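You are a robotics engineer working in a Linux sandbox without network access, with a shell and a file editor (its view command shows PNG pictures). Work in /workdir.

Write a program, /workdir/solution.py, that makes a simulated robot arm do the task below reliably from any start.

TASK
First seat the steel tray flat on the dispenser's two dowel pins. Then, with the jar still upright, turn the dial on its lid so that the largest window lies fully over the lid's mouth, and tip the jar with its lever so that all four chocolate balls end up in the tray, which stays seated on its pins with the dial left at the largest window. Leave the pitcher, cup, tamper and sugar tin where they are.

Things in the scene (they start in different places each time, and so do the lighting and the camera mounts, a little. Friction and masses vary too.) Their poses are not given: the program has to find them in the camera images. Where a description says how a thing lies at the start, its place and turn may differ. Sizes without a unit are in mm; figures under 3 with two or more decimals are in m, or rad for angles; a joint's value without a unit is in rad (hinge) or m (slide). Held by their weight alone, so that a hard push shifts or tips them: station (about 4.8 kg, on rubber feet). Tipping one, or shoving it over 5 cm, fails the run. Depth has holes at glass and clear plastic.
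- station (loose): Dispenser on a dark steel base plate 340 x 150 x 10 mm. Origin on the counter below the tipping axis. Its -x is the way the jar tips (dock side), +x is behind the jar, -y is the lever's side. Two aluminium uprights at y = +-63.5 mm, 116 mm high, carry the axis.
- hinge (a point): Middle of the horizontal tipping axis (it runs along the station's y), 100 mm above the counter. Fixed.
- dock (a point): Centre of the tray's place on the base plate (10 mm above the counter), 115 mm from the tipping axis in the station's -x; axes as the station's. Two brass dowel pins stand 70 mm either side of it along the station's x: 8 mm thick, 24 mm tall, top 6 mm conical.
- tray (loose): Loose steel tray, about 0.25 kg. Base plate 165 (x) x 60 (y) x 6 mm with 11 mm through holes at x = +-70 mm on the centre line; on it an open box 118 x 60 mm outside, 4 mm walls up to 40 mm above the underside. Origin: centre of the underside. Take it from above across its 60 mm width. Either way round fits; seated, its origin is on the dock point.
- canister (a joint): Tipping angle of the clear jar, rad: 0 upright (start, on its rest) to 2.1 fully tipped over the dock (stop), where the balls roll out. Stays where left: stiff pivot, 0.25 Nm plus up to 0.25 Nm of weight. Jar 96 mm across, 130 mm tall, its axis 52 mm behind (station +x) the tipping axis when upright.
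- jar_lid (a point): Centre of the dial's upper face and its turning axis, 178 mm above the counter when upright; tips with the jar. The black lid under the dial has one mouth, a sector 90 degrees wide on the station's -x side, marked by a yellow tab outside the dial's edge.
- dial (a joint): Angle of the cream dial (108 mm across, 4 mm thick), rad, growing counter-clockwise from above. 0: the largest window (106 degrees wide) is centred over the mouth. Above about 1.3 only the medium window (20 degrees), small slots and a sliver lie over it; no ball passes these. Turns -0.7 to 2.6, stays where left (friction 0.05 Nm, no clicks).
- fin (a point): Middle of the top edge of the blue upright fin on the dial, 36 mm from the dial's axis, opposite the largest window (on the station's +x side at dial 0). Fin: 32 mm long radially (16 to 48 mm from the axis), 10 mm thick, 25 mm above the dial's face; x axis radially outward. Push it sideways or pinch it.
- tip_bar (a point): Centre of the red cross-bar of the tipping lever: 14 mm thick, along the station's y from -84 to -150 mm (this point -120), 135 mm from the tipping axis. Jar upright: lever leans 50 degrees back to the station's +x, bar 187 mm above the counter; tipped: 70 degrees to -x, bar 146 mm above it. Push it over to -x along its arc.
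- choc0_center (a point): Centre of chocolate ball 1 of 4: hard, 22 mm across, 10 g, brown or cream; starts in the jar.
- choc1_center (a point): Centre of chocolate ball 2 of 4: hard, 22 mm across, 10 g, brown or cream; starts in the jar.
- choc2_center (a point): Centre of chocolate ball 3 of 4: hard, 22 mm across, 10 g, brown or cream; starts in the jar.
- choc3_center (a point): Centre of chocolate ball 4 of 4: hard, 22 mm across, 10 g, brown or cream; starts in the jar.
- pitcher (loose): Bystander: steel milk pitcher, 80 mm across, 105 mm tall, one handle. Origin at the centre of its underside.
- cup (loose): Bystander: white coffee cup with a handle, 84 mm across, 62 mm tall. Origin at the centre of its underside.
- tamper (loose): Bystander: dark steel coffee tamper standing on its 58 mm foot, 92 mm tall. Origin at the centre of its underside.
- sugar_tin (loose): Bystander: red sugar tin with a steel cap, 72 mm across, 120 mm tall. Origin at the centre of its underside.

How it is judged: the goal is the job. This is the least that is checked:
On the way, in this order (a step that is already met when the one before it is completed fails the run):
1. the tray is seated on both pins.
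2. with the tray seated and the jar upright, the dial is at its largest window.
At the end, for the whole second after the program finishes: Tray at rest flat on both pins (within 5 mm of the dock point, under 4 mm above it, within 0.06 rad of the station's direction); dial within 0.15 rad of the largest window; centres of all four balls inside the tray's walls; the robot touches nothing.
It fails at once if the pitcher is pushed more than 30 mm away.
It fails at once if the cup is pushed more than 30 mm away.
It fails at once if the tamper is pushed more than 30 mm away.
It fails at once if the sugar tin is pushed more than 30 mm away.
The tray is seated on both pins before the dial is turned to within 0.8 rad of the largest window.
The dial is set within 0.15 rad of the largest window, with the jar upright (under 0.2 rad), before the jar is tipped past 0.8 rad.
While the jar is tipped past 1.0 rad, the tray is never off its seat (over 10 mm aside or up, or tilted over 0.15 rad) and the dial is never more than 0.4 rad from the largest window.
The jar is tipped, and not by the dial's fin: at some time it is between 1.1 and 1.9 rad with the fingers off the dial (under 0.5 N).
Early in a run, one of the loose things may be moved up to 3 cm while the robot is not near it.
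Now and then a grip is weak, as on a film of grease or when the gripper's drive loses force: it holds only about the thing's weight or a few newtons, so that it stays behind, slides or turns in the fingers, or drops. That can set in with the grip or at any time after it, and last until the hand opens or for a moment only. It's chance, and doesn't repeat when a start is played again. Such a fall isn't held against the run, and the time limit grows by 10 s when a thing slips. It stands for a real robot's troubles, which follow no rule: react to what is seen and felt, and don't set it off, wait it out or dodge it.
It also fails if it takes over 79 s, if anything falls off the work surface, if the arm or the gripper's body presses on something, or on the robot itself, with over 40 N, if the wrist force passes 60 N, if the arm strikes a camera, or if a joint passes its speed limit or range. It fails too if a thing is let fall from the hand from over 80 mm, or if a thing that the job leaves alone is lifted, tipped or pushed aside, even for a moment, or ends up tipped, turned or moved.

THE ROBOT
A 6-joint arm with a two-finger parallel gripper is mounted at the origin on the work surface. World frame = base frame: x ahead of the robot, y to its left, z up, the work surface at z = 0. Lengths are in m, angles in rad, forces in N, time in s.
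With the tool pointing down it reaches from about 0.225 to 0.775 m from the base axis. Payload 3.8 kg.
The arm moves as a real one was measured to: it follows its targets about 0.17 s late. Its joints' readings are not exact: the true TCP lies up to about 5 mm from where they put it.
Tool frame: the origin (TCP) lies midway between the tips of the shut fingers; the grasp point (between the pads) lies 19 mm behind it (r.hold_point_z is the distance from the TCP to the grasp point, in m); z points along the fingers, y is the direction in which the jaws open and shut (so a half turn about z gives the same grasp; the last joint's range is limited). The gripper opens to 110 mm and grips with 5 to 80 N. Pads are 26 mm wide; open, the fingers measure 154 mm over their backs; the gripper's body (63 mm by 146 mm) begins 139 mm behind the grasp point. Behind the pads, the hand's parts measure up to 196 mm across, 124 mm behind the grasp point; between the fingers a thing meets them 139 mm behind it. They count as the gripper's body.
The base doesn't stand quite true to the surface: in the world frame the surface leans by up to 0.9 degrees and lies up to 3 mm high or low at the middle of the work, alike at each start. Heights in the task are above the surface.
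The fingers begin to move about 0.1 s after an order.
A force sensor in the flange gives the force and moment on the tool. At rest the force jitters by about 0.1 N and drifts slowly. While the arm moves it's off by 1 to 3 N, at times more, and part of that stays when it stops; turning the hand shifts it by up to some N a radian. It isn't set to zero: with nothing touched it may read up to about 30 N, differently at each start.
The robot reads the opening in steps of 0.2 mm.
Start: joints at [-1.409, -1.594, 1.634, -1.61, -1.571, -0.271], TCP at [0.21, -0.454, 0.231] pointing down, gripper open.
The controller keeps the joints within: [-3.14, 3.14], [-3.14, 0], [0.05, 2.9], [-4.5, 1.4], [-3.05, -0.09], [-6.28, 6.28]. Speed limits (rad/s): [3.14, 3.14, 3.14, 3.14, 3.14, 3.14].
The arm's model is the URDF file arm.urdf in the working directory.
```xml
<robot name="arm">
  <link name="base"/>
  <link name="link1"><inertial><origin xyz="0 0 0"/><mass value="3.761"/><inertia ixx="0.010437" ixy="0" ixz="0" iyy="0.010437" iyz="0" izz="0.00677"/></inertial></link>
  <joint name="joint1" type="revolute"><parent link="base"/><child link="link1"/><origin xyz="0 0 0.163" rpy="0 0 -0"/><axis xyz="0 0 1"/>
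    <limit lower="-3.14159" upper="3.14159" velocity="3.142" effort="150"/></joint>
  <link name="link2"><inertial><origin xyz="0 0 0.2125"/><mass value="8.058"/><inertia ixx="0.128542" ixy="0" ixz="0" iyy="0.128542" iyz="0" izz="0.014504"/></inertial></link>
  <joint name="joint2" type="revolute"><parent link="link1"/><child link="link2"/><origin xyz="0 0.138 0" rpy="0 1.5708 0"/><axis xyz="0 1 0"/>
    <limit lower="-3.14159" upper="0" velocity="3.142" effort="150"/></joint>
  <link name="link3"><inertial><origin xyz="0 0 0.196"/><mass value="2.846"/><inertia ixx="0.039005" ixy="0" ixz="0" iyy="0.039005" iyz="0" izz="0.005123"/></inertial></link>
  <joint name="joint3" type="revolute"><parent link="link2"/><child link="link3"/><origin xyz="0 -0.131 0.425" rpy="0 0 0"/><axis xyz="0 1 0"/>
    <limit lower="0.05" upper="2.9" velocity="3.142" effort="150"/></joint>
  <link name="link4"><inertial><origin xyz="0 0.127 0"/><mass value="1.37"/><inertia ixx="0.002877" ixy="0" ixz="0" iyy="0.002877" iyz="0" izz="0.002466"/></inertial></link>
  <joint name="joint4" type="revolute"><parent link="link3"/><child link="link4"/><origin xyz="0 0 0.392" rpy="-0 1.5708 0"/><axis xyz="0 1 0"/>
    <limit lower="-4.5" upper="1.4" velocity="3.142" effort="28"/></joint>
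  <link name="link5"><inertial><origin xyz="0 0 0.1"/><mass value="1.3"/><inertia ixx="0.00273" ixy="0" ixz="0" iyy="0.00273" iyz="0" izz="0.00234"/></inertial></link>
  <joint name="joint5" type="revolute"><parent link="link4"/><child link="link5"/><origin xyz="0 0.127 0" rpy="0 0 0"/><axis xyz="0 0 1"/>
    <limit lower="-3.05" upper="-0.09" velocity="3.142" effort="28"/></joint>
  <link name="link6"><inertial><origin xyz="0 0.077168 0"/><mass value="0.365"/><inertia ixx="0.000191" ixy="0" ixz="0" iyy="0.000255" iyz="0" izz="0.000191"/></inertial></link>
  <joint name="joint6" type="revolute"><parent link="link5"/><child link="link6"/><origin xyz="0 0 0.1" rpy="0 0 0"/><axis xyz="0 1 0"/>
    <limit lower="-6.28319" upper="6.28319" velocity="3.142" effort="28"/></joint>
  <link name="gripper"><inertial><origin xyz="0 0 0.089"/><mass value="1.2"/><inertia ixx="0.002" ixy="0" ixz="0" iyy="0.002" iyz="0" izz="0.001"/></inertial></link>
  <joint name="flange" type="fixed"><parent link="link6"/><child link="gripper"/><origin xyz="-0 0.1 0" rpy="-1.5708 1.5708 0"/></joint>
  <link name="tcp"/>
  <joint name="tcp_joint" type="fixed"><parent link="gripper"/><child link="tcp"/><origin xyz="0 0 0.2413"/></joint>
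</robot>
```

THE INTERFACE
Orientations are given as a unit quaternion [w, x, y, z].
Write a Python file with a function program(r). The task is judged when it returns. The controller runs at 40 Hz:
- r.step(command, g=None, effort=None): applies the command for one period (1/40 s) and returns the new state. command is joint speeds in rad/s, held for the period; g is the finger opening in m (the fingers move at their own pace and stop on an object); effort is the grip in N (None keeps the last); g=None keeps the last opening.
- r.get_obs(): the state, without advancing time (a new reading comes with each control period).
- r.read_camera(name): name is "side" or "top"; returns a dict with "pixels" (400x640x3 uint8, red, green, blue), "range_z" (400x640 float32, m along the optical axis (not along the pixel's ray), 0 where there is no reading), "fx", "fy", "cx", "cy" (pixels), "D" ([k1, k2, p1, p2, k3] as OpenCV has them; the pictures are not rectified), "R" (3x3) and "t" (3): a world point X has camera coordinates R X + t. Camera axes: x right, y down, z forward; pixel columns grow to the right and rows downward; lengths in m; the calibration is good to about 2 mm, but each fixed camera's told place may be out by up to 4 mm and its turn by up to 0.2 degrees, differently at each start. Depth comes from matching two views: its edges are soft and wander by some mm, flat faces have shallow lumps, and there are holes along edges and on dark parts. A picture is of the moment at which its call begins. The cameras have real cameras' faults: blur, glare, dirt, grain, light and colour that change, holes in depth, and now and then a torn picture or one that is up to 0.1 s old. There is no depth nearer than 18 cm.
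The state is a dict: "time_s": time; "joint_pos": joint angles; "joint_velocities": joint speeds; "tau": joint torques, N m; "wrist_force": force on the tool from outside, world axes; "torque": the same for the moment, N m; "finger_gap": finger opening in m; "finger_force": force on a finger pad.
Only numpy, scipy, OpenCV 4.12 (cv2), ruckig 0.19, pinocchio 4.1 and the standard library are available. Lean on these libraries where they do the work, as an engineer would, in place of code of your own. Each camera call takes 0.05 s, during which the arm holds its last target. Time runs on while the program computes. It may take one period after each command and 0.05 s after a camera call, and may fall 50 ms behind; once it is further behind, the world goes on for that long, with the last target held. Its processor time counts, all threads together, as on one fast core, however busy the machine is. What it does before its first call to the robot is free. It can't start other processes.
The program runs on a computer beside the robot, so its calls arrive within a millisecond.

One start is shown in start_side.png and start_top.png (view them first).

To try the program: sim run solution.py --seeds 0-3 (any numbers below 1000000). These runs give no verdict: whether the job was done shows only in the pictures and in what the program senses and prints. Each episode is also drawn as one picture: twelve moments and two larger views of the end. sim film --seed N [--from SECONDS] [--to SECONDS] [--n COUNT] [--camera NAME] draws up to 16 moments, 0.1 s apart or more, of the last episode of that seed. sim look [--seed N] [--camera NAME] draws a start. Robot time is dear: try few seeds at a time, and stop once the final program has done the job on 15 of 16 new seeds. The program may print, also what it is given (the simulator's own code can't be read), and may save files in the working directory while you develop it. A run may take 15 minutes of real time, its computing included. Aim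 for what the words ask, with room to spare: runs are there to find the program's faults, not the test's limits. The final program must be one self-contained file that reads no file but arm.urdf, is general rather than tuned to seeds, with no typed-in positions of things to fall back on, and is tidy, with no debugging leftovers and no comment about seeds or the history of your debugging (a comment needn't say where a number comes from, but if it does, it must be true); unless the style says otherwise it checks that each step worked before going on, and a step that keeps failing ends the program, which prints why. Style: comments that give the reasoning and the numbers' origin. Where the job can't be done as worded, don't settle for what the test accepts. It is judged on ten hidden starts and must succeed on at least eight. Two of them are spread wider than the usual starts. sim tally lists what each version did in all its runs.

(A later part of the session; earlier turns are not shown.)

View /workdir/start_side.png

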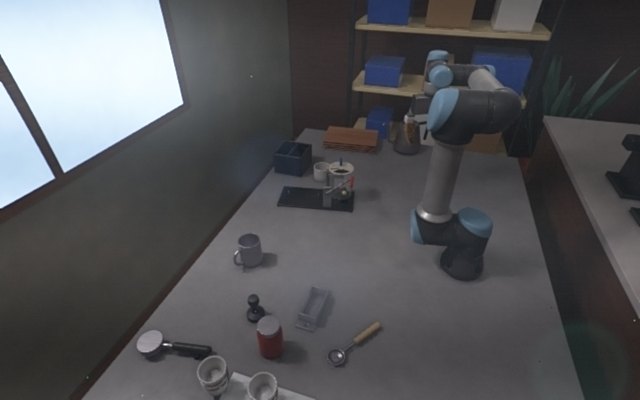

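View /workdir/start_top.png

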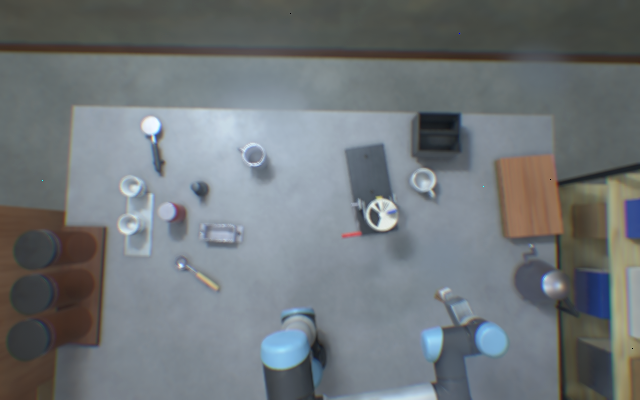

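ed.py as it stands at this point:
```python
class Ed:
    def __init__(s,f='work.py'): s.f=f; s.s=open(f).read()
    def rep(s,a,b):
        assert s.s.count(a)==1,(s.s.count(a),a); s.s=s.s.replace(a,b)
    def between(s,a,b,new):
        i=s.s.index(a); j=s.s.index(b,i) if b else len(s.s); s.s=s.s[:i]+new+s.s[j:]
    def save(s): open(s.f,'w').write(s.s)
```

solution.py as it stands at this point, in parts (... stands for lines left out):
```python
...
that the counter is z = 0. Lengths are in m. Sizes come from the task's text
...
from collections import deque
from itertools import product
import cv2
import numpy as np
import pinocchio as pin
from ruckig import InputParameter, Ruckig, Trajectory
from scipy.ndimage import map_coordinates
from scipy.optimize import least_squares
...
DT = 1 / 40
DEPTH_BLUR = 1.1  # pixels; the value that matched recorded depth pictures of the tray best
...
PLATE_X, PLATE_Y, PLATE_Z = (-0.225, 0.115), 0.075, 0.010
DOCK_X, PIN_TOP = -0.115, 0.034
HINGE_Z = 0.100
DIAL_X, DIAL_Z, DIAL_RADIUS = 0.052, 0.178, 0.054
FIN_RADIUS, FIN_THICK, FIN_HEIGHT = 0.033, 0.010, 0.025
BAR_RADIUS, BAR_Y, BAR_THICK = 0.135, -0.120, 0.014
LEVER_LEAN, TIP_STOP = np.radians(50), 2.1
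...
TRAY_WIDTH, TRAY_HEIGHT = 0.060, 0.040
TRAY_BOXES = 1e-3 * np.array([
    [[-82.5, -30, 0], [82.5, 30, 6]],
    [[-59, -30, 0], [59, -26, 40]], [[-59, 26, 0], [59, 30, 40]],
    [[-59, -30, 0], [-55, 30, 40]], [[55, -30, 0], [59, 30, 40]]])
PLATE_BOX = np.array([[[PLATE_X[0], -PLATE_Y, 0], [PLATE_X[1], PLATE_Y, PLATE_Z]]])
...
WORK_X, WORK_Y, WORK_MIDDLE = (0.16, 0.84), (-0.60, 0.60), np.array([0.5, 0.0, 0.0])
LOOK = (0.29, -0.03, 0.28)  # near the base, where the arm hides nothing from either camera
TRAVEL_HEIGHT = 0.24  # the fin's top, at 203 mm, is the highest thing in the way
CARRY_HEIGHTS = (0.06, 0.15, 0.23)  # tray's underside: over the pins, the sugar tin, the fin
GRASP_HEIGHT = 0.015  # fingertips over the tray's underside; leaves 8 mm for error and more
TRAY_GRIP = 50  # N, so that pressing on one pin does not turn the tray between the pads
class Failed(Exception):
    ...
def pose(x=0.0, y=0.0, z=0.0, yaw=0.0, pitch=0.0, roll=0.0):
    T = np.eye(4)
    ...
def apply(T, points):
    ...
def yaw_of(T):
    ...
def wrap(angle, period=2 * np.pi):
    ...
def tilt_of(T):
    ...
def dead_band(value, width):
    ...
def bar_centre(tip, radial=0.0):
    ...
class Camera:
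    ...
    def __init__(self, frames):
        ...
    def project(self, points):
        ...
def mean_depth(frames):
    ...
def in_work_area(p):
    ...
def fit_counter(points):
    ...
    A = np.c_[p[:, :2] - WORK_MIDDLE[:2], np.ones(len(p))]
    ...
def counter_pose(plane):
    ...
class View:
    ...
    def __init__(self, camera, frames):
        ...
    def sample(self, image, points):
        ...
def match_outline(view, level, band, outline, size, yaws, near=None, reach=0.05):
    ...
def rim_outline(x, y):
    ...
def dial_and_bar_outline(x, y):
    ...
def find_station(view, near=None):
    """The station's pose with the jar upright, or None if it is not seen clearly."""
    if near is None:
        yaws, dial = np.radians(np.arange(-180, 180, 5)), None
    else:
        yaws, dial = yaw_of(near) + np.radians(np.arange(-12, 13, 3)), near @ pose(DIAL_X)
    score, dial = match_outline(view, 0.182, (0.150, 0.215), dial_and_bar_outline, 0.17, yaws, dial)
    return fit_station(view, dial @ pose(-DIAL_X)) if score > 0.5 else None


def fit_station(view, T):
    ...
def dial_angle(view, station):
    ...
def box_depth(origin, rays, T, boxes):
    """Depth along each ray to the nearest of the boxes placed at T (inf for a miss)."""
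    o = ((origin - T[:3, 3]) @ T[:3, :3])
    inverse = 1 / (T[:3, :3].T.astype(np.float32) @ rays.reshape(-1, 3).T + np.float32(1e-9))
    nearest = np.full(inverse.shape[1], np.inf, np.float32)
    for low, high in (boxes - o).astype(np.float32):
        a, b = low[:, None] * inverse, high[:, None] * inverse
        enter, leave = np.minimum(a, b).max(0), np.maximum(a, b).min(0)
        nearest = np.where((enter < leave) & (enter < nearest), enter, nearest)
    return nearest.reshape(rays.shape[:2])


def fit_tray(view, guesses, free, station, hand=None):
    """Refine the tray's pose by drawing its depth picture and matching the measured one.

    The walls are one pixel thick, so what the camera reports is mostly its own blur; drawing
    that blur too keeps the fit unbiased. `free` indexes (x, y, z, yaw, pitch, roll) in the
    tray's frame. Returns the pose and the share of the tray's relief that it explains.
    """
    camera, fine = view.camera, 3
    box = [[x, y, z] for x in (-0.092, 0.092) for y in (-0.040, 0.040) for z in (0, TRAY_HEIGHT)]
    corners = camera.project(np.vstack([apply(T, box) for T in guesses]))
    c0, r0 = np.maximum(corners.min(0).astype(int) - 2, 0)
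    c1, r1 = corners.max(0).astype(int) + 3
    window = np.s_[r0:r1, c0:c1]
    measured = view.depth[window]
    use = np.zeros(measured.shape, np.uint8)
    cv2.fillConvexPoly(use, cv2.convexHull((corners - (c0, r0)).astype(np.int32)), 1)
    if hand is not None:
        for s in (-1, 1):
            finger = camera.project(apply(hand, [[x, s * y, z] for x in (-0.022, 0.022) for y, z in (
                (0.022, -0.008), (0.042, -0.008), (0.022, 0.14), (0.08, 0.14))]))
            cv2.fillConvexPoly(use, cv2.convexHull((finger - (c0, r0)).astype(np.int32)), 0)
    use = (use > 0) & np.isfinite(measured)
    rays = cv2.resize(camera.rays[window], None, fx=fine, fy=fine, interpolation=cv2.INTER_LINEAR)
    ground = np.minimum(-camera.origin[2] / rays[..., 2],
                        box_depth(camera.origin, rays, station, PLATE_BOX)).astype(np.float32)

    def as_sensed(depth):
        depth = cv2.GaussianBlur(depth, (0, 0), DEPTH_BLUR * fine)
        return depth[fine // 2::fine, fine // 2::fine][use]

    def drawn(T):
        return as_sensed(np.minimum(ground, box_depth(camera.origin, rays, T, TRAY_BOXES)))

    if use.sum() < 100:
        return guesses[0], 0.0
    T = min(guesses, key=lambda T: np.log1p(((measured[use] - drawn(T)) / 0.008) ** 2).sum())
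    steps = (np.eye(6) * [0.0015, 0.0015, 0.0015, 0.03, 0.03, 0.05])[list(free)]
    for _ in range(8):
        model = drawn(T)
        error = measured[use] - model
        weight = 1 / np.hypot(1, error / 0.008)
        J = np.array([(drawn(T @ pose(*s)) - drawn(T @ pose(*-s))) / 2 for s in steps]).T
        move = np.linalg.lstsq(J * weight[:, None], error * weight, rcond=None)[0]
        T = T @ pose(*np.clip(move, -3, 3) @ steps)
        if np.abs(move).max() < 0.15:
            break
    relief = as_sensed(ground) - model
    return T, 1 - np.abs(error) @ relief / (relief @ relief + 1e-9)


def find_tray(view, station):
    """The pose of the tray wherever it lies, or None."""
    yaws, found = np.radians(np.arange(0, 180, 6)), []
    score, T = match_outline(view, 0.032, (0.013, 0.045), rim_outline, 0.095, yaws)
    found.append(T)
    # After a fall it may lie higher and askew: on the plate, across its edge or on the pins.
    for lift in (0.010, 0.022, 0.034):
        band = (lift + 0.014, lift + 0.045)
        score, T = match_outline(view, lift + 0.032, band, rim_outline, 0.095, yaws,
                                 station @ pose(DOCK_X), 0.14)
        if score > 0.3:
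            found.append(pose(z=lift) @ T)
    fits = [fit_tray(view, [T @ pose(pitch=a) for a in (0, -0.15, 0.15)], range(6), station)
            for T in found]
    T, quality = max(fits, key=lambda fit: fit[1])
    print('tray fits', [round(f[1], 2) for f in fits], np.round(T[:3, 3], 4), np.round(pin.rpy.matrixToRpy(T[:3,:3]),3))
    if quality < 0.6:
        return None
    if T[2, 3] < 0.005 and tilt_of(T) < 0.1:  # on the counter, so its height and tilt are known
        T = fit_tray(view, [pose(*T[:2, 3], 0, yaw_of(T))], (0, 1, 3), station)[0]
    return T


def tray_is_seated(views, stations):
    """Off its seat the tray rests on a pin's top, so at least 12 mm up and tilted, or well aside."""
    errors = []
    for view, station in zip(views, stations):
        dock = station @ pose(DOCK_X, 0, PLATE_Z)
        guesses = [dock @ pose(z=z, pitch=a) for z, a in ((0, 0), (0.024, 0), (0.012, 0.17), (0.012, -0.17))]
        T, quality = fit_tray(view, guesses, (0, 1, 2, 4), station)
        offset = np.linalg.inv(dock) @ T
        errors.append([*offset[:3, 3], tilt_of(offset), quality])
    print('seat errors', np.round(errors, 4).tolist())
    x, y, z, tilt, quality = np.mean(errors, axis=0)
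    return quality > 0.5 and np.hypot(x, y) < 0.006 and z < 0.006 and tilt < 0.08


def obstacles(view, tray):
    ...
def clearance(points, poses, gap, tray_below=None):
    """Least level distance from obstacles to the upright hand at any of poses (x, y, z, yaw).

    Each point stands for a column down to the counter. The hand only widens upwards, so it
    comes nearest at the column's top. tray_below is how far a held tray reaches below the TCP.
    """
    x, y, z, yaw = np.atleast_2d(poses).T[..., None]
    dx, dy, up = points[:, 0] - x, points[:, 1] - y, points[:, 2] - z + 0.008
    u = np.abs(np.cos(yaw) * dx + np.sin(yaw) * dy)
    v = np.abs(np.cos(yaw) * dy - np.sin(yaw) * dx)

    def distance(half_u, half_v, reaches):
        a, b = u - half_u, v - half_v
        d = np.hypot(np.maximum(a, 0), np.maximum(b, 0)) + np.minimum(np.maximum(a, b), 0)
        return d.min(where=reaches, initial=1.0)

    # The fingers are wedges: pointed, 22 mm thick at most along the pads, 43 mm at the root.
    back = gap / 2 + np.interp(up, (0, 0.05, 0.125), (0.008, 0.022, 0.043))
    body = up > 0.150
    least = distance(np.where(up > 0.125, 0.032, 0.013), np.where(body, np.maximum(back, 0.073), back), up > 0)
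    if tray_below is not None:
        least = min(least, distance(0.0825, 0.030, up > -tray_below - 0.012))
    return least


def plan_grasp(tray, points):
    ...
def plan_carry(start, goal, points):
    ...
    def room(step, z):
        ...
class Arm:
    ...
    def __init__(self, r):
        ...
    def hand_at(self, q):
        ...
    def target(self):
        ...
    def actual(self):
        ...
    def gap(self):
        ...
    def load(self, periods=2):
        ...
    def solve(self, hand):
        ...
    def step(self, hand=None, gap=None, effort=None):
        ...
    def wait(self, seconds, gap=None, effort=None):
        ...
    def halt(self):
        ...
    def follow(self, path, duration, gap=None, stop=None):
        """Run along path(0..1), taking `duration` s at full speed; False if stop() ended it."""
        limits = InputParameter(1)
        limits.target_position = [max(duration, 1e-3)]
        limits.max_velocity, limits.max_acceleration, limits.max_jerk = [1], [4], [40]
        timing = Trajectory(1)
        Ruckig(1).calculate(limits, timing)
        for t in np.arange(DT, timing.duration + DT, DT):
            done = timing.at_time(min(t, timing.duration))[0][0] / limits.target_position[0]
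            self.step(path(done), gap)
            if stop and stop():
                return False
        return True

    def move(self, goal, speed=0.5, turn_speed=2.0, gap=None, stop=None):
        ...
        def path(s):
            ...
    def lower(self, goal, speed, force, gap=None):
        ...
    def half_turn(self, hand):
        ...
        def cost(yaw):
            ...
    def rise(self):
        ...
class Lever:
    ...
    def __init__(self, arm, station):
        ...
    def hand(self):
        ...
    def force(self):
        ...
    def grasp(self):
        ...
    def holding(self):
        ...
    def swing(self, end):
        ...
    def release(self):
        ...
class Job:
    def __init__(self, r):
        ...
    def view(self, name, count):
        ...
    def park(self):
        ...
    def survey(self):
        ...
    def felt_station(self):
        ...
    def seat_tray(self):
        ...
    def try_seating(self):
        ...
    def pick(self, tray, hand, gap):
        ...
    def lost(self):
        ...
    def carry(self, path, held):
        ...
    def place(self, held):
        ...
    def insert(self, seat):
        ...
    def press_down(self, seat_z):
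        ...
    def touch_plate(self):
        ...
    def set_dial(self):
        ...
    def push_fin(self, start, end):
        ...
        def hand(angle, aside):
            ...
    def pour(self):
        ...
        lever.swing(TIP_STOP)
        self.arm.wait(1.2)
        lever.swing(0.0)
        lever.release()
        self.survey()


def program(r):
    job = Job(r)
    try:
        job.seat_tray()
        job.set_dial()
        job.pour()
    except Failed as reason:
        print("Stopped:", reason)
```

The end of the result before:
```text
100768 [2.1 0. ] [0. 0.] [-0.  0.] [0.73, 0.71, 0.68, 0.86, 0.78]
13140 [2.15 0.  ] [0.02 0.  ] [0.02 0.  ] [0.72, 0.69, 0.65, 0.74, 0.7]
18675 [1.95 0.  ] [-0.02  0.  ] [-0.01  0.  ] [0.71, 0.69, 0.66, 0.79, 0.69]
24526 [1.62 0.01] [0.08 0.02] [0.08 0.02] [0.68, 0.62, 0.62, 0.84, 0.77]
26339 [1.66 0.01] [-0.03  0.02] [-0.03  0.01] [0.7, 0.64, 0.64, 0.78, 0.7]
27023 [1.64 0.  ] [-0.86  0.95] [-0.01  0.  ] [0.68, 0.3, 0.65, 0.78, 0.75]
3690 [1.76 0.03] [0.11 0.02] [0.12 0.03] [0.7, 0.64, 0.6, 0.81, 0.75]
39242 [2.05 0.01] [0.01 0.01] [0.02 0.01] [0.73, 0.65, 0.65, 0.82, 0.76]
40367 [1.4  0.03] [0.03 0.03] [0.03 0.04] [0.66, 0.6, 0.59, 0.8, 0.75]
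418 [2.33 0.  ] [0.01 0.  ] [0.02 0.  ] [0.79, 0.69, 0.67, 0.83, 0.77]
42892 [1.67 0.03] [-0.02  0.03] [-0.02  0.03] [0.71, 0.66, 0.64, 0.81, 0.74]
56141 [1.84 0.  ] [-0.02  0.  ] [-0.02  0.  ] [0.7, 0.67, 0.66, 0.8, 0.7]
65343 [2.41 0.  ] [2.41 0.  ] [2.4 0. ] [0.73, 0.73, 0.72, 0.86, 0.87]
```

```bash
cd /workdir; python3 - <<'E'
from ed import Ed
e=Ed()
e.rep("if score > 0.5 else None","if score > 0.4 else None")
e.rep("and z < 0.006 and tilt","and abs(z) < 0.006 and tilt")
e.rep("if look_again and self.scene_changed(tray):","if look_again and tilt_of(hand) < 0.1 and self.scene_changed(tray):")
e.rep("bar and fin pass 243 mm when the jar is half tipped","bar and fin come up to 243 mm as the jar tips")
e.rep("are out by about 10 mm, twice","can be out by 10 mm, twice")
e.between("    def check_setup","def program",'''    def check_setup(self):
        """The tray must be on its seat and the dial open; look a second time before giving up."""
        for again in (False, True):
            if again:
                self.survey()
            seated, angle = self.seated(), dial_angle(self.top, self.station)
            if seated and abs(angle) < 0.14:
                return
        raise Failed("the dial has left its largest window" if seated else "the tray has left its seat")


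''')
e.rep("""    bump = cv2.GaussianBlur((r2 > 0) * (BALL_RADIUS + np.sqrt(np.abs(r2))), (0, 0), DEPTH_BLUR * 0.0038 / cell)
    spots = np.argwhere((np.abs(x) < 0.047) & (np.abs(y) < 0.019))  # inside the walls, with 3 mm to spare
""","""    bump = (r2 > 0) * (BALL_RADIUS + np.sqrt(np.abs(r2)))
    bump = cv2.GaussianBlur(bump, (0, 0), DEPTH_BLUR * 0.0038 / cell)
    # A centre can lie within 44 by 15 mm of the tray's; allow 3 mm more for error.
    spots = np.argwhere((np.abs(x) < 0.047) & (np.abs(y) < 0.019))
""")
e.rep("""    # In trial runs a real ball lowered the error by at least 0.5 of one ball's own, a false one never.
""","""    # A real ball lowers the error by about own.max() and a false one raises it; ask for some gain.
""")
e.rep("""            finger = camera.project(apply(hand, [[x, s * y, z] for x in (-0.022, 0.022) for y, z in (
                (0.022, -0.008), (0.042, -0.008), (0.022, 0.14), (0.08, 0.14))]))
""","""            finger = camera.project(apply(hand, [[x, s * y, z] for x in (-0.022, 0.022) for y, z in wedge]))
""")
e.rep("""    if hand is not None:
        for s in""","""    if hand is not None:  # leave out what the fingers hide, with some 9 mm around them
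        wedge = (0.022, -0.008), (0.042, -0.008), (0.022, 0.14), (0.08, 0.14)
        for s in""")
e.rep("    o = ((origin - T[:3, 3]) @ T[:3, :3])","    o = (origin - T[:3, 3]) @ T[:3, :3]")
e.rep("    if quality < 0.6:\n        return None","    if quality < 0.6:  # the tray scores about 0.8 from above, a cup or a wrong pose under 0.5\n        return None")
e.rep("""    least = distance(np.where(up > 0.125, 0.032, 0.013), np.where(body, np.maximum(back, 0.073), back), up > 0)""",
"""    back = np.where(up > 0.150, np.maximum(back, 0.073), back)  # the body is 63 by 146 mm
    least = distance(np.where(up > 0.125, 0.032, 0.013), back, up > 0)""")
e.rep("    body = up > 0.150\n","")
e.rep("    dx, dy, up = points[:, 0] - x, points[:, 1] - y, points[:, 2] - z + 0.008\n","    dx, dy = points[:, 0] - x, points[:, 1] - y\n    up = points[:, 2] - z + 0.008  # over the fingertips, if the height error is at its worst\n")
e.rep("""        limits.max_velocity, limits""","""        # Progress is counted in seconds at full speed, which is reached in about a third of one.
        limits.max_velocity, limits""")
e.save()
E
cat > strip.py <<'E'
import re
s=open('work.py').read()
s=s.replace("dbg = print\n\n\n","")
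s=''.join(l for l in s.splitlines(True) if not l.lstrip().startswith('dbg('))
open('solution.py','w').write(s)
E
python3 strip.py; grep -n dbg solution.py; awk 'length>112{print FNR": "length}' solution.py; sed -n '/^# -* planning/,$p' solution.py
```

```bash
cd /workdir; sim run solution.py --seeds 11,100-102
```

```text
# --------------------------------------------------------------------------- planning

def clearance(points, poses, gap, tray_below=None):
    """Least level distance from obstacles to the upright hand at any of poses (x, y, z, yaw).

    Each point stands for a column down to the counter. The hand only widens upwards, so it
    comes nearest at the column's top. tray_below is how far a held tray reaches below the TCP.
    """
    x, y, z, yaw = np.atleast_2d(poses).T[..., None]
    dx, dy = points[:, 0] - x, points[:, 1] - y
    up = points[:, 2] - z + 0.008  # over the fingertips, if the height error is at its worst
    u = np.abs(np.cos(yaw) * dx + np.sin(yaw) * dy)
    v = np.abs(np.cos(yaw) * dy - np.sin(yaw) * dx)

    def distance(half_u, half_v, reaches):
        a, b = u - half_u, v - half_v
        d = np.hypot(np.maximum(a, 0), np.maximum(b, 0)) + np.minimum(np.maximum(a, b), 0)
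        return d.min(where=reaches, initial=1.0)

    # The fingers are wedges: pointed, 22 mm thick at most along the pads, 43 mm at the root.
    back = gap / 2 + np.interp(up, (0, 0.05, 0.125), (0.008, 0.022, 0.043))
    back = np.where(up > 0.150, np.maximum(back, 0.073), back)  # the body is 63 by 146 mm
    least = distance(np.where(up > 0.125, 0.032, 0.013), back, up > 0)
    if tray_below is not None:
        least = min(least, distance(0.0825, 0.030, up > -tray_below - 0.012))
    return least


def plan_grasp(tray, points):
    """Hand pose and opening that leave most room both to the tray and to its neighbours."""
    # A tray that fell on the pins leans on them. The hand then leans with it and takes it
    # higher up, so that the lower finger clears the plate.
    leaning = tilt_of(tray) > 0.15
    frame = tray if leaning else pose(*tray[:3, 3], yaw_of(tray))
    height = GRASP_HEIGHT + 0.007 * leaning
    points = apply(np.linalg.inv(frame), points)
    options = []
    gaps = (0.078,) if leaning else (0.076, 0.082, 0.090)
    for along, aside, gap in product(np.arange(-3, 4) * 0.012, (0, -0.004, 0.004), gaps):
        room = min(clearance(points, [along, aside, height, 0], gap), (gap - TRAY_WIDTH) / 2 - abs(aside))
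        options.append((room - 0.1 * abs(along), room, frame @ pose(along, aside, height), gap))
    _, room, hand, gap = max(options, key=lambda option: option[0])
    if room < 0:
        raise Failed("there is no room for the fingers beside the tray")
    return hand, gap


def plan_carry(start, goal, points):
    """Tray poses from start to goal by way of one corner: the shortest that keeps a margin.

    A tray that slips from low down lands flat and near, so a detour is better than height.
    """
    a, b = start[:2, 3], goal[:2, 3]
    span = np.linalg.norm(b - a) + 1e-9
    points = points[np.linalg.norm(points[:, :2] - (a + b) / 2, axis=1) < span / 2 + 0.25]
    across = np.array([a[1] - b[1], b[0] - a[0]]) / span
    turn = wrap(yaw_of(goal) - yaw_of(start), np.pi)
    paths = np.array([
        [[*a, 0, yaw_of(start)],
         [*(a + share * (b - a) + aside * across), 0, yaw_of(start) + turned * total],
         [*b, 0, yaw_of(start) + total]]
        for total in (turn, turn - np.copysign(np.pi, turn)) if abs(total) < 2.0
        for share, aside, turned in product((0.3, 0.5, 0.7), np.arange(-3, 4) * 0.04, (0, 0.5, 1))])
    reach = np.hypot(paths[:, 1, 0], paths[:, 1, 1])
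    paths = paths[(reach > 0.27) & (reach < TRAVEL_REACH + 0.01)]
    legs = np.diff(paths, axis=1)
    lengths = np.maximum(np.hypot(legs[..., 0], legs[..., 1]), 0.2 * np.abs(legs[..., 3])).sum(1)

    def room(step, z):
        return clearance(points, step + (0, 0, z + GRASP_HEIGHT, 0), TRAY_WIDTH, GRASP_HEIGHT)

    for z, margin in product(CARRY_HEIGHTS, (0.035, 0.020)):
        for path in paths[np.argsort(lengths)]:
            steps = np.linspace(path[:-1], path[1:], 12).reshape(-1, 4)
            # The ends are given; near them, the way need only be as free as they are.
            wanted = np.min([room(end, z) - 0.004 + 0.1 * np.linalg.norm(steps[:, :2] - end[:2], axis=1)
                             for end in path[::2]], axis=0).clip(None, margin)
            if all(room(step, z) > least for step, least in zip(steps, wanted)):
                way = [pose(x, y, z, yaw) for x, y, _, yaw in path]
                return way if z == CARRY_HEIGHTS[0] else way + [pose(z=CARRY_HEIGHTS[0] - z) @ way[-1]]
    raise Failed("there is no free way from the tray to the dock")


# --------------------------------------------------------------------------- moving

class Arm:
    """Moves the hand: the TCP's frame turned over, so that z is up and y is the jaws' way."""

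    def __init__(self, r):
        self.model = pin.buildModelFromUrdf("arm.urdf")
        self.data = self.model.createData()
        self.tcp = self.model.getFrameId("tcp")
        self.r, self.obs = r, r.get_obs()
        self.q = self.obs["joint_pos"].copy()  # the controller's target: the sum of our commands
        self.counter = np.eye(4)
        self.loads = deque(maxlen=8)

    def hand_at(self, q):
        pin.framesForwardKinematics(self.model, self.data, q)
        return np.linalg.inv(self.counter) @ self.data.oMf[self.tcp].homogeneous @ pose(roll=np.pi)

    @property
    def target(self):
        return self.hand_at(self.q)

    @property
    def actual(self):
        return self.hand_at(self.obs["joint_pos"])

    @property
    def gap(self):
        return self.obs["finger_gap"]

    def load(self, periods=2):
        """Force and moment on the hand, with the sensor's offset, averaged over some periods."""
        return np.mean(list(self.loads)[-periods:], axis=0)

    def solve(self, hand):
        """Joint angles for a pose near the present target."""
        goal, q = self.counter @ hand @ pose(roll=np.pi), self.q.copy()
        for _ in range(30):
            J = pin.computeFrameJacobian(self.model, self.data, q, self.tcp, pin.LOCAL_WORLD_ALIGNED)
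            pin.framesForwardKinematics(self.model, self.data, q)
            now = self.data.oMf[self.tcp]
            error = np.r_[goal[:3, 3] - now.translation, pin.log3(goal[:3, :3] @ now.rotation.T)]
            if np.abs(error).max() < 1e-6:
                break
            change = np.linalg.solve(J.T @ J + 1e-5 * np.eye(6), J.T @ error)
            q += change / max(1, np.abs(change).max() / 0.1)
        inside = np.all((q > self.model.lowerPositionLimit + 0.03) & (q < self.model.upperPositionLimit - 0.03))
        if np.abs(error).max() > 1e-3 or not inside:
            raise Failed(f"the arm cannot reach {np.round(hand[:3, 3], 3)}")
        return q

    def step(self, hand=None, gap=None, effort=None):
        """One period towards a pose; True if the joints' speed allowed all of it."""
        speed = np.zeros(6) if hand is None else (self.solve(hand) - self.q) / DT
        excess = max(1, np.abs(speed).max() / 2.6)  # a sixth under the joints' limit
        self.obs = self.r.step(speed / excess, gap, effort)
        self.q += speed / excess * DT
        self.loads.append(np.r_[self.obs["wrist_force"], self.obs["torque"]])
        return excess == 1

    def wait(self, seconds, gap=None, effort=None):
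        for _ in range(round(seconds / DT)):
            self.step(None, gap, effort)

    def halt(self):
        """Stop where the arm is now, dropping the part of the move that it still lags behind."""
        self.step(self.actual)

    def follow(self, path, duration, gap=None, stop=None):
        """Run along path(0..1), taking `duration` s at full speed; False if stop() ended it."""
        limits = InputParameter(1)
        limits.target_position = [max(duration, 1e-3)]
        # Progress is counted in seconds at full speed, which is reached in about a third of one.
        limits.max_velocity, limits.max_acceleration, limits.max_jerk = [1], [4], [40]
        timing = Trajectory(1)
        Ruckig(1).calculate(limits, timing)
        for t in np.arange(DT, timing.duration + DT, DT):
            done = timing.at_time(min(t, timing.duration))[0][0] / limits.target_position[0]
            there = self.step(path(done), gap)
            if stop and stop():
                return False
        while not there:
            there = self.step(path(1.0))
        return True

    def move(self, goal, speed=0.5, turn_speed=2.0, gap=None, stop=None):
        """Straight to a hand pose."""
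        start = self.target
        shift, turn = goal[:3, 3] - start[:3, 3], pin.log3(goal[:3, :3] @ start[:3, :3].T)

        def path(s):
            T = pose(*start[:3, 3] + s * shift)
            T[:3, :3] = pin.exp3(s * turn) @ start[:3, :3]
            return T

        duration = max(np.linalg.norm(shift) / speed, np.linalg.norm(turn) / turn_speed)
        return self.follow(path, duration, gap, stop)

    def lower(self, goal, speed, force, gap=None):
        """Move, but halt and return False when the force changes by more than `force`."""
        zero = self.load(4)[:3]
        arrived = self.move(goal, speed, gap=gap, stop=lambda: np.linalg.norm(self.load(1)[:3] - zero) > force)
        if not arrived:
            self.halt()
        return arrived

    def half_turn(self, hand):
        """No turn or a half turn: whichever of the two equal grasps is nearer, sparing joint 6."""
        def cost(yaw):
            turn = wrap(yaw_of(hand) + yaw - yaw_of(self.target))
            return abs(turn) + 3 * max(0, abs(self.q[5] - turn) - 2.0)
        return pose(yaw=min((0, np.pi), key=cost))

    def travel(self, hand, gap=None):
        """Go to the travel height over a pose, or as near as the arm reaches there."""
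        xy = hand[:2, 3] * min(1, TRAVEL_REACH / np.hypot(*hand[:2, 3]))
        self.move(pose(*xy, TRAVEL_HEIGHT, yaw_of(hand)), gap=gap)

    def rise(self):
        """Draw the fingers straight out of whatever they are at, then go up."""
        now = self.target
        if np.hypot(*now[:2, 3]) > TRAVEL_REACH or tilt_of(now) > 0.05:
            self.move(now @ pose(z=0.06), 0.3)
        if now[2, 3] < TRAVEL_HEIGHT:
            self.travel(now)


class Lever:
    """Works the tipping lever with the hand upright and the bar pinched lightly between the pads.

    A pad that only pushed would jam by friction near both ends, where the bar moves steeply.
    """

    def __init__(self, arm, station, tip):
        self.arm, self.station, self.tip = arm, station, tip
        across = pose(yaw=np.pi / 2)
        self.turn = across @ arm.half_turn(station @ across)
        self.radial, self.zero = 0.0, None

    def hand(self):
        # The bar rolls some 8 mm towards the fingertips over a swing and back, so take it deep.
        return self.station @ pose(*bar_centre(self.tip, self.radial) - (0, 0, 0.024)) @ self.turn

    def force(self):
        """The force on the hand, in the station's axes."""
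        return (self.arm.load()[:3] - self.zero) @ self.station[:3, :3]

    def holding(self):
        return abs(self.arm.gap - BAR_THICK) < 0.007

    def grasp(self):
        arm, hand = self.arm, self.hand()
        arm.travel(hand, gap=0.044)
        arm.move(pose(z=0.042) @ hand, 0.2)
        arm.wait(0.2)
        if not arm.lower(hand, 0.05, 6):
            return False
        arm.wait(0.2)
        self.zero = arm.load(4)[:3]
        # Close softly and give way to the pad that arrives first: that centres the hand.
        for t in np.arange(0, 2.5, DT):
            push = dead_band(self.force()[0], 1.0)
            self.station = self.station @ pose(np.clip(0.001 * push, -0.008, 0.008) * DT)
            arm.step(self.hand(), 0.0, 5)
            if t > 0.5 and arm.gap < BAR_THICK + 0.001 and abs(push) < 1.5:
                break
        arm.wait(0.1, effort=10)
        return self.holding()

    def swing(self, end):
        """Carry the bar along its arc to `end`, or to the stop if that is where `end` is."""
        way, rate = np.sign(end - self.tip), 0.0
        overrun = 0.15 if end in (0, TIP_STOP) else 0  # our angle is rough: feel for a stop
        while (left := way * (end - self.tip)) > -overrun and self.holding():
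            lean = LEVER_LEAN - self.tip
            fx, _, fz = self.force()
            outward = fx * np.sin(lean) + fz * np.cos(lean)
            against = way * (fx * np.cos(lean) - fz * np.sin(lean))
            # The pivot takes under 4 N at the bar; well over that is a stop or a blockage.
            if against > (8 if left < 0.2 else 20):
                self.arm.halt()
                self.tip -= way * rate * 0.17  # the lag that halting dropped
                break
            # Slow down before the jar is level, so that the balls leave gently, and again for a stop.
            pouring = np.interp(self.tip, (1.2, 1.5), (0.9, 0.3)) if way > 0 else 0.9
            rate = min(rate + 1.5 * DT, pouring, np.interp(left + 0.15 - overrun, (0.08, 0.4), (0.09, 0.9)))
            self.tip += way * rate * DT
            # Give way along the lever, so that an error in the arc does not push the station.
            self.radial = np.clip(self.radial + 0.0008 * dead_band(outward, 2) * DT, -0.012, 0.012)
            self.arm.step(self.hand())
        return self.holding() and left < 0.2


# --------------------------------------------------------------------------- the job

class Job:
    def __init__(self, r):
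        self.r, self.arm = r, Arm(r)
        self.cameras = {}
        self.top = self.side = None  # the views of the last survey
        self.station = self.station_side = None  # as each camera sees it
        self.felt_y = 0.0  # where the hand felt the station, less where the top camera saw it

    def time_left(self):
        return TIME_LIMIT - self.r.get_obs()["time_s"]

    def view(self, name, count):
        frames = [self.r.read_camera(name) for _ in range(count)]
        if name not in self.cameras:
            self.cameras[name] = Camera(frames)
        return View(self.cameras[name], frames)

    def survey(self, frames=6, upright=True):
        """Park where the arm hides nothing, take both views and find the station."""
        arm, parked = self.arm, pose(*LOOK)
        arm.rise()
        arm.move(parked @ arm.half_turn(parked))
        arm.wait(0.1)
        for _ in range(3):
            first = not self.cameras
            self.side, self.top = self.view("side", 3), self.view("top", frames)
            if first:
                arm.counter = counter_pose(np.mean([c.plane for c in self.cameras.values()], axis=0))
            station = (find_station if upright else fit_station)(self.top, self.station)
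            if station is not None and jar_angle(self.top, station) < 0.1:
                station = fit_station(self.top, station, with_dial=True)
            if station is not None:
                side = fit_station(self.side, station)
                self.station, self.station_side = station, station if side is None else side
                return
        raise Failed("the station is not to be seen")

    def seated(self):
        return tray_is_seated((self.top, self.side), (self.station, self.station_side))

    def station_yaw(self):
        """The mean of both cameras' yaws, which differ by up to 0.015 rad."""
        return yaw_of(self.station) + wrap(yaw_of(self.station_side) - yaw_of(self.station)) / 2

    def felt_station(self):
        """The station where the hand finds it: the pins have shown how far aside that is."""
        dock = pose(*apply(self.station, [DOCK_X, 0, 0]), self.station_yaw())
        return dock @ pose(-DOCK_X, self.felt_y)

    def to_side(self):
        """From where the top camera puts a thing near the dock to where the side camera does."""
        return pose(*apply(self.station_side - self.station, [DOCK_X, 0, 0]))

    # ---- the tray

    def seat_tray(self):
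        self.survey()
        for attempt in range(6):
            # A scene that keeps seeming to change is more likely a poor view: go on by feel.
            trouble = self.pick_and_place(look_again=attempt < 2)
            self.survey()
            if self.seated():
                return
            print("The tray is not seated yet:", trouble or "the cameras do not see it on its pins")
        raise Failed("the tray could not be seated")

    def pick_and_place(self, look_again):
        """One try at seating. Returns what went wrong, if anything; ends with the hand open."""
        arm = self.arm
        tray = find_tray(self.top, self.station)
        if tray is None:
            return "it is not to be seen the right way up"
        points = obstacles(self.top, tray)
        hand, gap = plan_grasp(tray, points)
        hand = hand @ arm.half_turn(hand)
        # The tray waits beside the pins, where a fall would leave it flat, and clear of the jar.
        path = plan_carry(tray, self.station @ pose(DOCK_X - 0.020, -0.042), points)
        arm.travel(hand, gap)
        arm.move(hand @ pose(z=0.11), 0.4)
        if look_again and tilt_of(hand) < 0.1 and self.scene_changed(tray):
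            return "something was moved"
        trouble = self.pick(hand, gap)
        if not trouble:
            # Closing centres the tray between the pads and squares it to them.
            hand = arm.target
            held = np.linalg.inv(hand) @ tray
            square = np.round(yaw_of(held) / np.pi) * np.pi
            held = pose(held[0, 3], 0, held[2, 3], square, np.arcsin(-held[2, 0]))
            way = [T @ np.linalg.inv(held) for T in path]
            if tilt_of(hand) > 0.1:  # lift it off the pins before levelling it
                way.insert(0, pose(z=0.03) @ hand)
            trouble = self.carry(way) or self.place(held)
            if trouble and not self.lost():
                # Let go on the pins' tops it would roll over: take it back and start afresh.
                self.carry(way[::-1])
                arm.lower(hand, 0.03, 6)
        arm.wait(0.3, gap=gap)
        if not trouble and tilt_of(arm.target) < 0.1:
            self.touch_plate()
        return trouble

    def scene_changed(self, tray):
        """Look again just before grasping, since things may have been moved after the survey."""
        self.arm.wait(0.2)
        side, top, hand = self.view("side", 3), self.view("top", 2), self.arm.target
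        # The arm hides the tray from above. Comparing two side views cancels that camera's error.
        before, quality = fit_tray(self.side, [self.to_side() @ tray], (0, 1, 3), self.station_side)
        now, quality_now = fit_tray(side, [before], (0, 1, 3), self.station_side, hand)
        moved = np.linalg.inv(before) @ now
        return (something_moved(self.top, top, hand) or quality_now < quality - 0.3
                or np.linalg.norm(moved[:2, 3]) > 0.005 or abs(yaw_of(moved)) > 0.1)

    def pick(self, hand, gap):
        arm = self.arm
        arm.move(hand @ pose(z=0.040), 0.25)
        arm.wait(0.15)
        if not arm.lower(hand, 0.035, 6):
            # Met low down it is only the ground, such as the plate's edge beside a fallen tray.
            if arm.actual[2, 3] > hand[2, 3] + 0.008:
                return "a finger met something on the way down"
            arm.move(arm.target @ pose(z=0.002), 0.05)
        for _ in range(2):
            arm.wait(0.4, gap=0.0, effort=10)  # gently first: one pad arrives early and drags the tray
            arm.wait(0.3, effort=TRAY_GRIP)
            if self.lost():
                break
            # The pads give 2 to 3 mm under a full grip; a wider gap means a weak or wedged one.
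            if arm.obs["finger_force"] > 0.6 * TRAY_GRIP and arm.gap < TRAY_WIDTH:
                return None
            arm.wait(0.3, gap=gap)
        return "the fingers did not get a firm hold of it"

    def lost(self):
        return abs(self.arm.gap - TRAY_WIDTH) > 0.007

    def carry(self, way):
        """Lift to the first hand pose and follow the rest."""
        for i, hand in enumerate(way):
            if not self.arm.move(hand, 0.3 if i else 0.12, 1.5, stop=self.lost):
                return SLIPPED
        return None

    def place(self, held):
        """Line the tray up with the pins by the side camera, then put it down by feel."""
        arm, waiting = self.arm, self.arm.target
        for radius in (0.004, 0.007):
            arm.move(waiting, 0.15)
            arm.wait(0.35)
            seat, dock = self.aim(held)
            trouble = SLIPPED if self.lost() else self.insert(seat, radius)
            if not trouble:
                self.felt_y = apply(np.linalg.inv(dock), arm.actual[:3, 3])[1]
            if not trouble or self.lost():
                break
        return trouble

    def aim(self, held):
        """The hand pose that seats the tray as it now lies in the hand, and the dock's pose.

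        Cameras and joints together can be out by 10 mm, twice what the pins' cones catch.
        Seeing the tray and the station in one picture removes nearly all of that.
        """
        view, hand = self.view("side", 5), self.arm.target
        station = find_station(view, self.station_side)
        if station is None:
            station = self.station_side
        seen_hand = self.to_side() @ hand
        expected = seen_hand @ held

        def fit(offsets, free):
            return fit_tray(view, [expected @ pose(*o) for o in offsets], free, station, seen_hand)

        tray, quality = fit(product((0, -0.007, 0.007), repeat=2), (0, 1, 2, 4))
        if quality < 0.8:  # it may have slid or turned between the pads
            slid = product(np.arange(-4, 5) * 0.008, (0, -0.007, 0.007))
            sagged = product((0, -0.009, 0.009), [0], (0, -0.007, -0.014), [0], np.arange(-5, 6) * 0.1)
            tray, quality = fit([*slid, *sagged], (0, 1, 2, 4))
        slip = np.linalg.inv(expected) @ tray
        if quality < 0.5:
            tray = expected
        elif tilt_of(slip) < 0.05:  # within the fit's scatter, so take the tray as still level
            tray = fit([slip[:3, 3]], (0, 1, 2))[0]
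        # The survey's yaw is the better one; this view only adds a real change in it.
        turned = wrap(yaw_of(station) - yaw_of(self.station_side))
        yaw = self.station_yaw() + (turned if abs(turned) > 0.015 else 0)
        dock = pose(*apply(station, [DOCK_X, 0, PLATE_Z]), yaw_of(tray) + wrap(yaw - yaw_of(tray), np.pi))
        # Move the hand as the tray must move. The tray turns about a point near the hand, so
        # the error in where the camera puts the hand hardly enters.
        back = np.linalg.inv(self.to_side())
        return back @ dock @ np.linalg.inv(tray) @ seen_hand, pose(*(back @ dock)[:3, 3], yaw)

    def insert(self, seat, radius):
        """Press the tray down onto the pins; if it lands on their tops, try a ring of spots."""
        arm = self.arm
        above = PIN_TOP - PLATE_Z + 0.006
        arm.move(pose(z=above + 0.012) @ seat, 0.15, stop=self.lost)
        # Sideways first: that is along the side camera's line of sight, where it is least sure.
        ring = [(radius * np.sin(a), radius * np.cos(a)) for a in np.radians((0, 180, 60, 240, 120, 300))]
        for x, y in [(0, 0), *ring]:
            arm.move(pose(z=above) @ seat @ pose(x, y), 0.06, stop=self.lost)
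            arm.wait(0.2)
            height = self.press_down(seat[2, 3])
            if self.lost():
                return SLIPPED
            if height < 0.009:  # the cones end 18 mm up
                return None
            arm.move(pose(z=above - height) @ arm.actual, 0.06)
        return "its holes did not find the pins"

    def press_down(self, seat_z):
        """Sink until something holds about 10 N, giving way sideways; returns the height left.

        A fingertip on the counter measured 13 N/mm and the arm lags 0.17 s, so the loop stays
        calm up to about 0.4 mm/s per N. Sideways the hand is softer and takes a higher gain.
        """
        arm = self.arm
        zero, hand = arm.load(4), arm.target
        heights, touching = deque(maxlen=12), False
        for _ in range(round(6 / DT)):
            load, height = arm.load() - zero, arm.actual[2, 3] - seat_z
            heights.append(height)
            stalled = len(heights) == heights.maxlen and heights[0] - height < 0.0003 and load[2] > 7
            if stalled or height < -0.006 or self.lost():
                break
            if load[2] > 4 and not touching:
                hand[2, 3] = seat_z + height - 0.0005  # drop the lag
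            touching = load[2] > (2.5 if touching else 4)
            free_speed = 0.020 if 0.008 < height < 0.016 else 0.011  # faster along the pins' shanks
            down = 0.0004 * (11 - load[2]) if touching else free_speed
            aside = np.clip(0.001 * dead_band(load[:2], 0.6), -0.006, 0.006)
            turn = 0.04 * dead_band(load[5], 0.05)
            hand = pose(*aside * DT, -down * DT) @ hand @ pose(yaw=turn * DT)
            arm.step(hand)
        return height

    def touch_plate(self):
        """Find the plate's true height with the open fingers; the fin leaves little room for error."""
        arm = self.arm
        if not arm.lower(pose(z=-0.032) @ arm.target, 0.012, 3):
            error = arm.actual[2, 3] - PLATE_Z
            if abs(error) < 0.013:  # more than that, and it was not the plate that was touched
                arm.counter = arm.counter @ pose(z=error)

    # ---- the dial

    def set_dial(self):
        """The window is 16 degrees wider than the mouth: 0.14 rad each way. Accept half of that."""
        end = -0.025  # the pad gives a little: trial pushes ended about this far short
        for attempt in range(4):
            angle = dial_angle(self.top, self.station)
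            if abs(angle) < 0.07:
                return
            if attempt == 3:
                raise Failed(f"the dial stays {angle:.2f} rad from its largest window")
            if attempt and abs(angle) < 0.25:
                end -= angle  # the last push ended this far out, so the next one would too
            self.push_fin(angle, end)
            self.survey(frames=8)

    def push_fin(self, start, end):
        """Straddle the fin and sweep it round with one pad.

        A pinch would fight the dial's axis over any error in its place; a push cannot.
        """
        arm, gap = self.arm, 0.036
        centre = self.felt_station() @ pose(DIAL_X, 0, DIAL_Z + 0.009)
        lead = np.sign(end - start) * (gap - FIN_THICK) / 2  # puts the trailing pad on the fin's face
        flip = arm.half_turn(centre @ pose(yaw=start))

        def hand(angle, aside):
            return centre @ pose(yaw=angle) @ pose(FIN_MIDDLE, aside) @ flip

        arm.travel(hand(start, 0), gap)
        arm.move(pose(z=0.028) @ hand(start, 0), 0.2)
        arm.wait(0.2)
        if not arm.lower(hand(start, 0), 0.035, 6):
            return
        zero = arm.load(4)[:3]
        # The dial needs under 2 N and turning the hand shifts the sensor by some N a radian.
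        if arm.follow(lambda s: hand(start + s * (end - start), lead * min(1, 2 * s)),
                      max(abs(end - start) / 1.1, 0.8),
                      stop=lambda: np.linalg.norm(arm.load()[:3] - zero) > 30):
            arm.wait(0.25)
            arm.move(hand(end, lead / 2), 0.1)
        else:
            arm.halt()

    # ---- the jar

    def pour(self):
        """Tip the jar and stand it up again, until all the balls are seen in the tray."""
        empty, tip, balls = self.top, 0.0, None
        for attempt in range(4):
            if tip < 0.2:
                self.check_setup()
            lever = Lever(self.arm, self.felt_station(), tip)
            tipped = lever.grasp() and lever.swing(TIP_STOP)
            if tipped:
                self.arm.wait(1.2)
                if balls is not None:  # some stayed in last time: rock them loose
                    tipped = lever.swing(1.6) and lever.swing(TIP_STOP)
                    self.arm.wait(1.0)
            # Standing the jar up and counting takes 7 s; the pouring itself matters more.
            out_of_time = tipped and self.time_left() < 10
            if tipped and not out_of_time:
                lever.swing(0.0)
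            self.arm.wait(0.3, gap=0.044)
            if out_of_time:
                self.arm.rise()
                raise Failed("the jar is tipped, but there is no time left to count the balls")
            self.survey(frames=8, upright=False)
            tip = jar_angle(self.top, self.station)
            if tip < 0.2:
                balls = count_balls(empty, self.top, self.station)
                if balls == BALLS:
                    self.check_setup()
                    return
                print(f"{balls} of {BALLS} balls are seen in the tray")
            else:
                print(f"The bar was lost with the jar at {tip:.1f} rad")
            if tipped and self.time_left() < 18:
                raise Failed("the jar was tipped, but there is no time left to do it again")
        raise Failed("not all the balls came into the tray")

    def check_setup(self):
        """The tray must be on its seat and the dial open; look a second time before giving up."""
        for again in (False, True):
            if again:
                self.survey()
            seated, angle = self.seated(), dial_angle(self.top, self.station)
            if seated and abs(angle) < 0.14:
                return
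        raise Failed("the dial has left its largest window" if seated else "the tray has left its seat")


def program(r):
    job = Job(r)
    try:
        job.seat_tray()
        job.set_dial()
        job.pour()
        print("Done: the tray is seated, the dial is open and four balls are in the tray.")
    except Failed as reason:
        print("Stopped:", reason)
```

```text
seed 11: ran (50.58 s, 1.02 s of it while the program computed)
  peaks (forces smoothed over 0.04 s; joint_speed as a share of its limit): {'wrist_N': 14.66, 'joint_speed': 0.82}
  printed:
    The tray is not seated yet: something was moved
    Done: the tray is seated, the dial is open and four balls are in the tray.
seed 100: ran (54.08 s, 1.12 s of it while the program computed)
  peaks (forces smoothed over 0.04 s; joint_speed as a share of its limit): {'wrist_N': 14.09, 'joint_speed': 0.76}
  printed:
    The tray is not seated yet: something was moved
    Done: the tray is seated, the dial is open and four balls are in the tray.
seed 101: ran (60.5 s, 1.48 s of it while the program computed)
  peaks (forces smoothed over 0.04 s; joint_speed as a share of its limit): {'wrist_N': 14.12, 'joint_speed': 0.61}
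  printed:
    The tray is not seated yet: something was moved
    Done: the tray is seated, the dial is open and four balls are in the tray.
seed 102: ran (51.34 s, 0.89 s of it while the program computed)
  peaks (forces smoothed over 0.04 s; joint_speed as a share of its limit): {'wrist_N': 14.47, 'joint_speed': 0.7}
  printed:
    The tray is not seated yet: something was moved
    Done: the tray is seated, the dial is open and four balls are in the tray.
seed 11 drawn, picture: /workdir/pics/film_30_11.png
seed 100 drawn, picture: /workdir/pics/film_30_100.png
seed 101 drawn, picture: /workdir/pics/film_30_101.png
seed 102 drawn, picture: /workdir/pics/film_30_102.png
4 run
```

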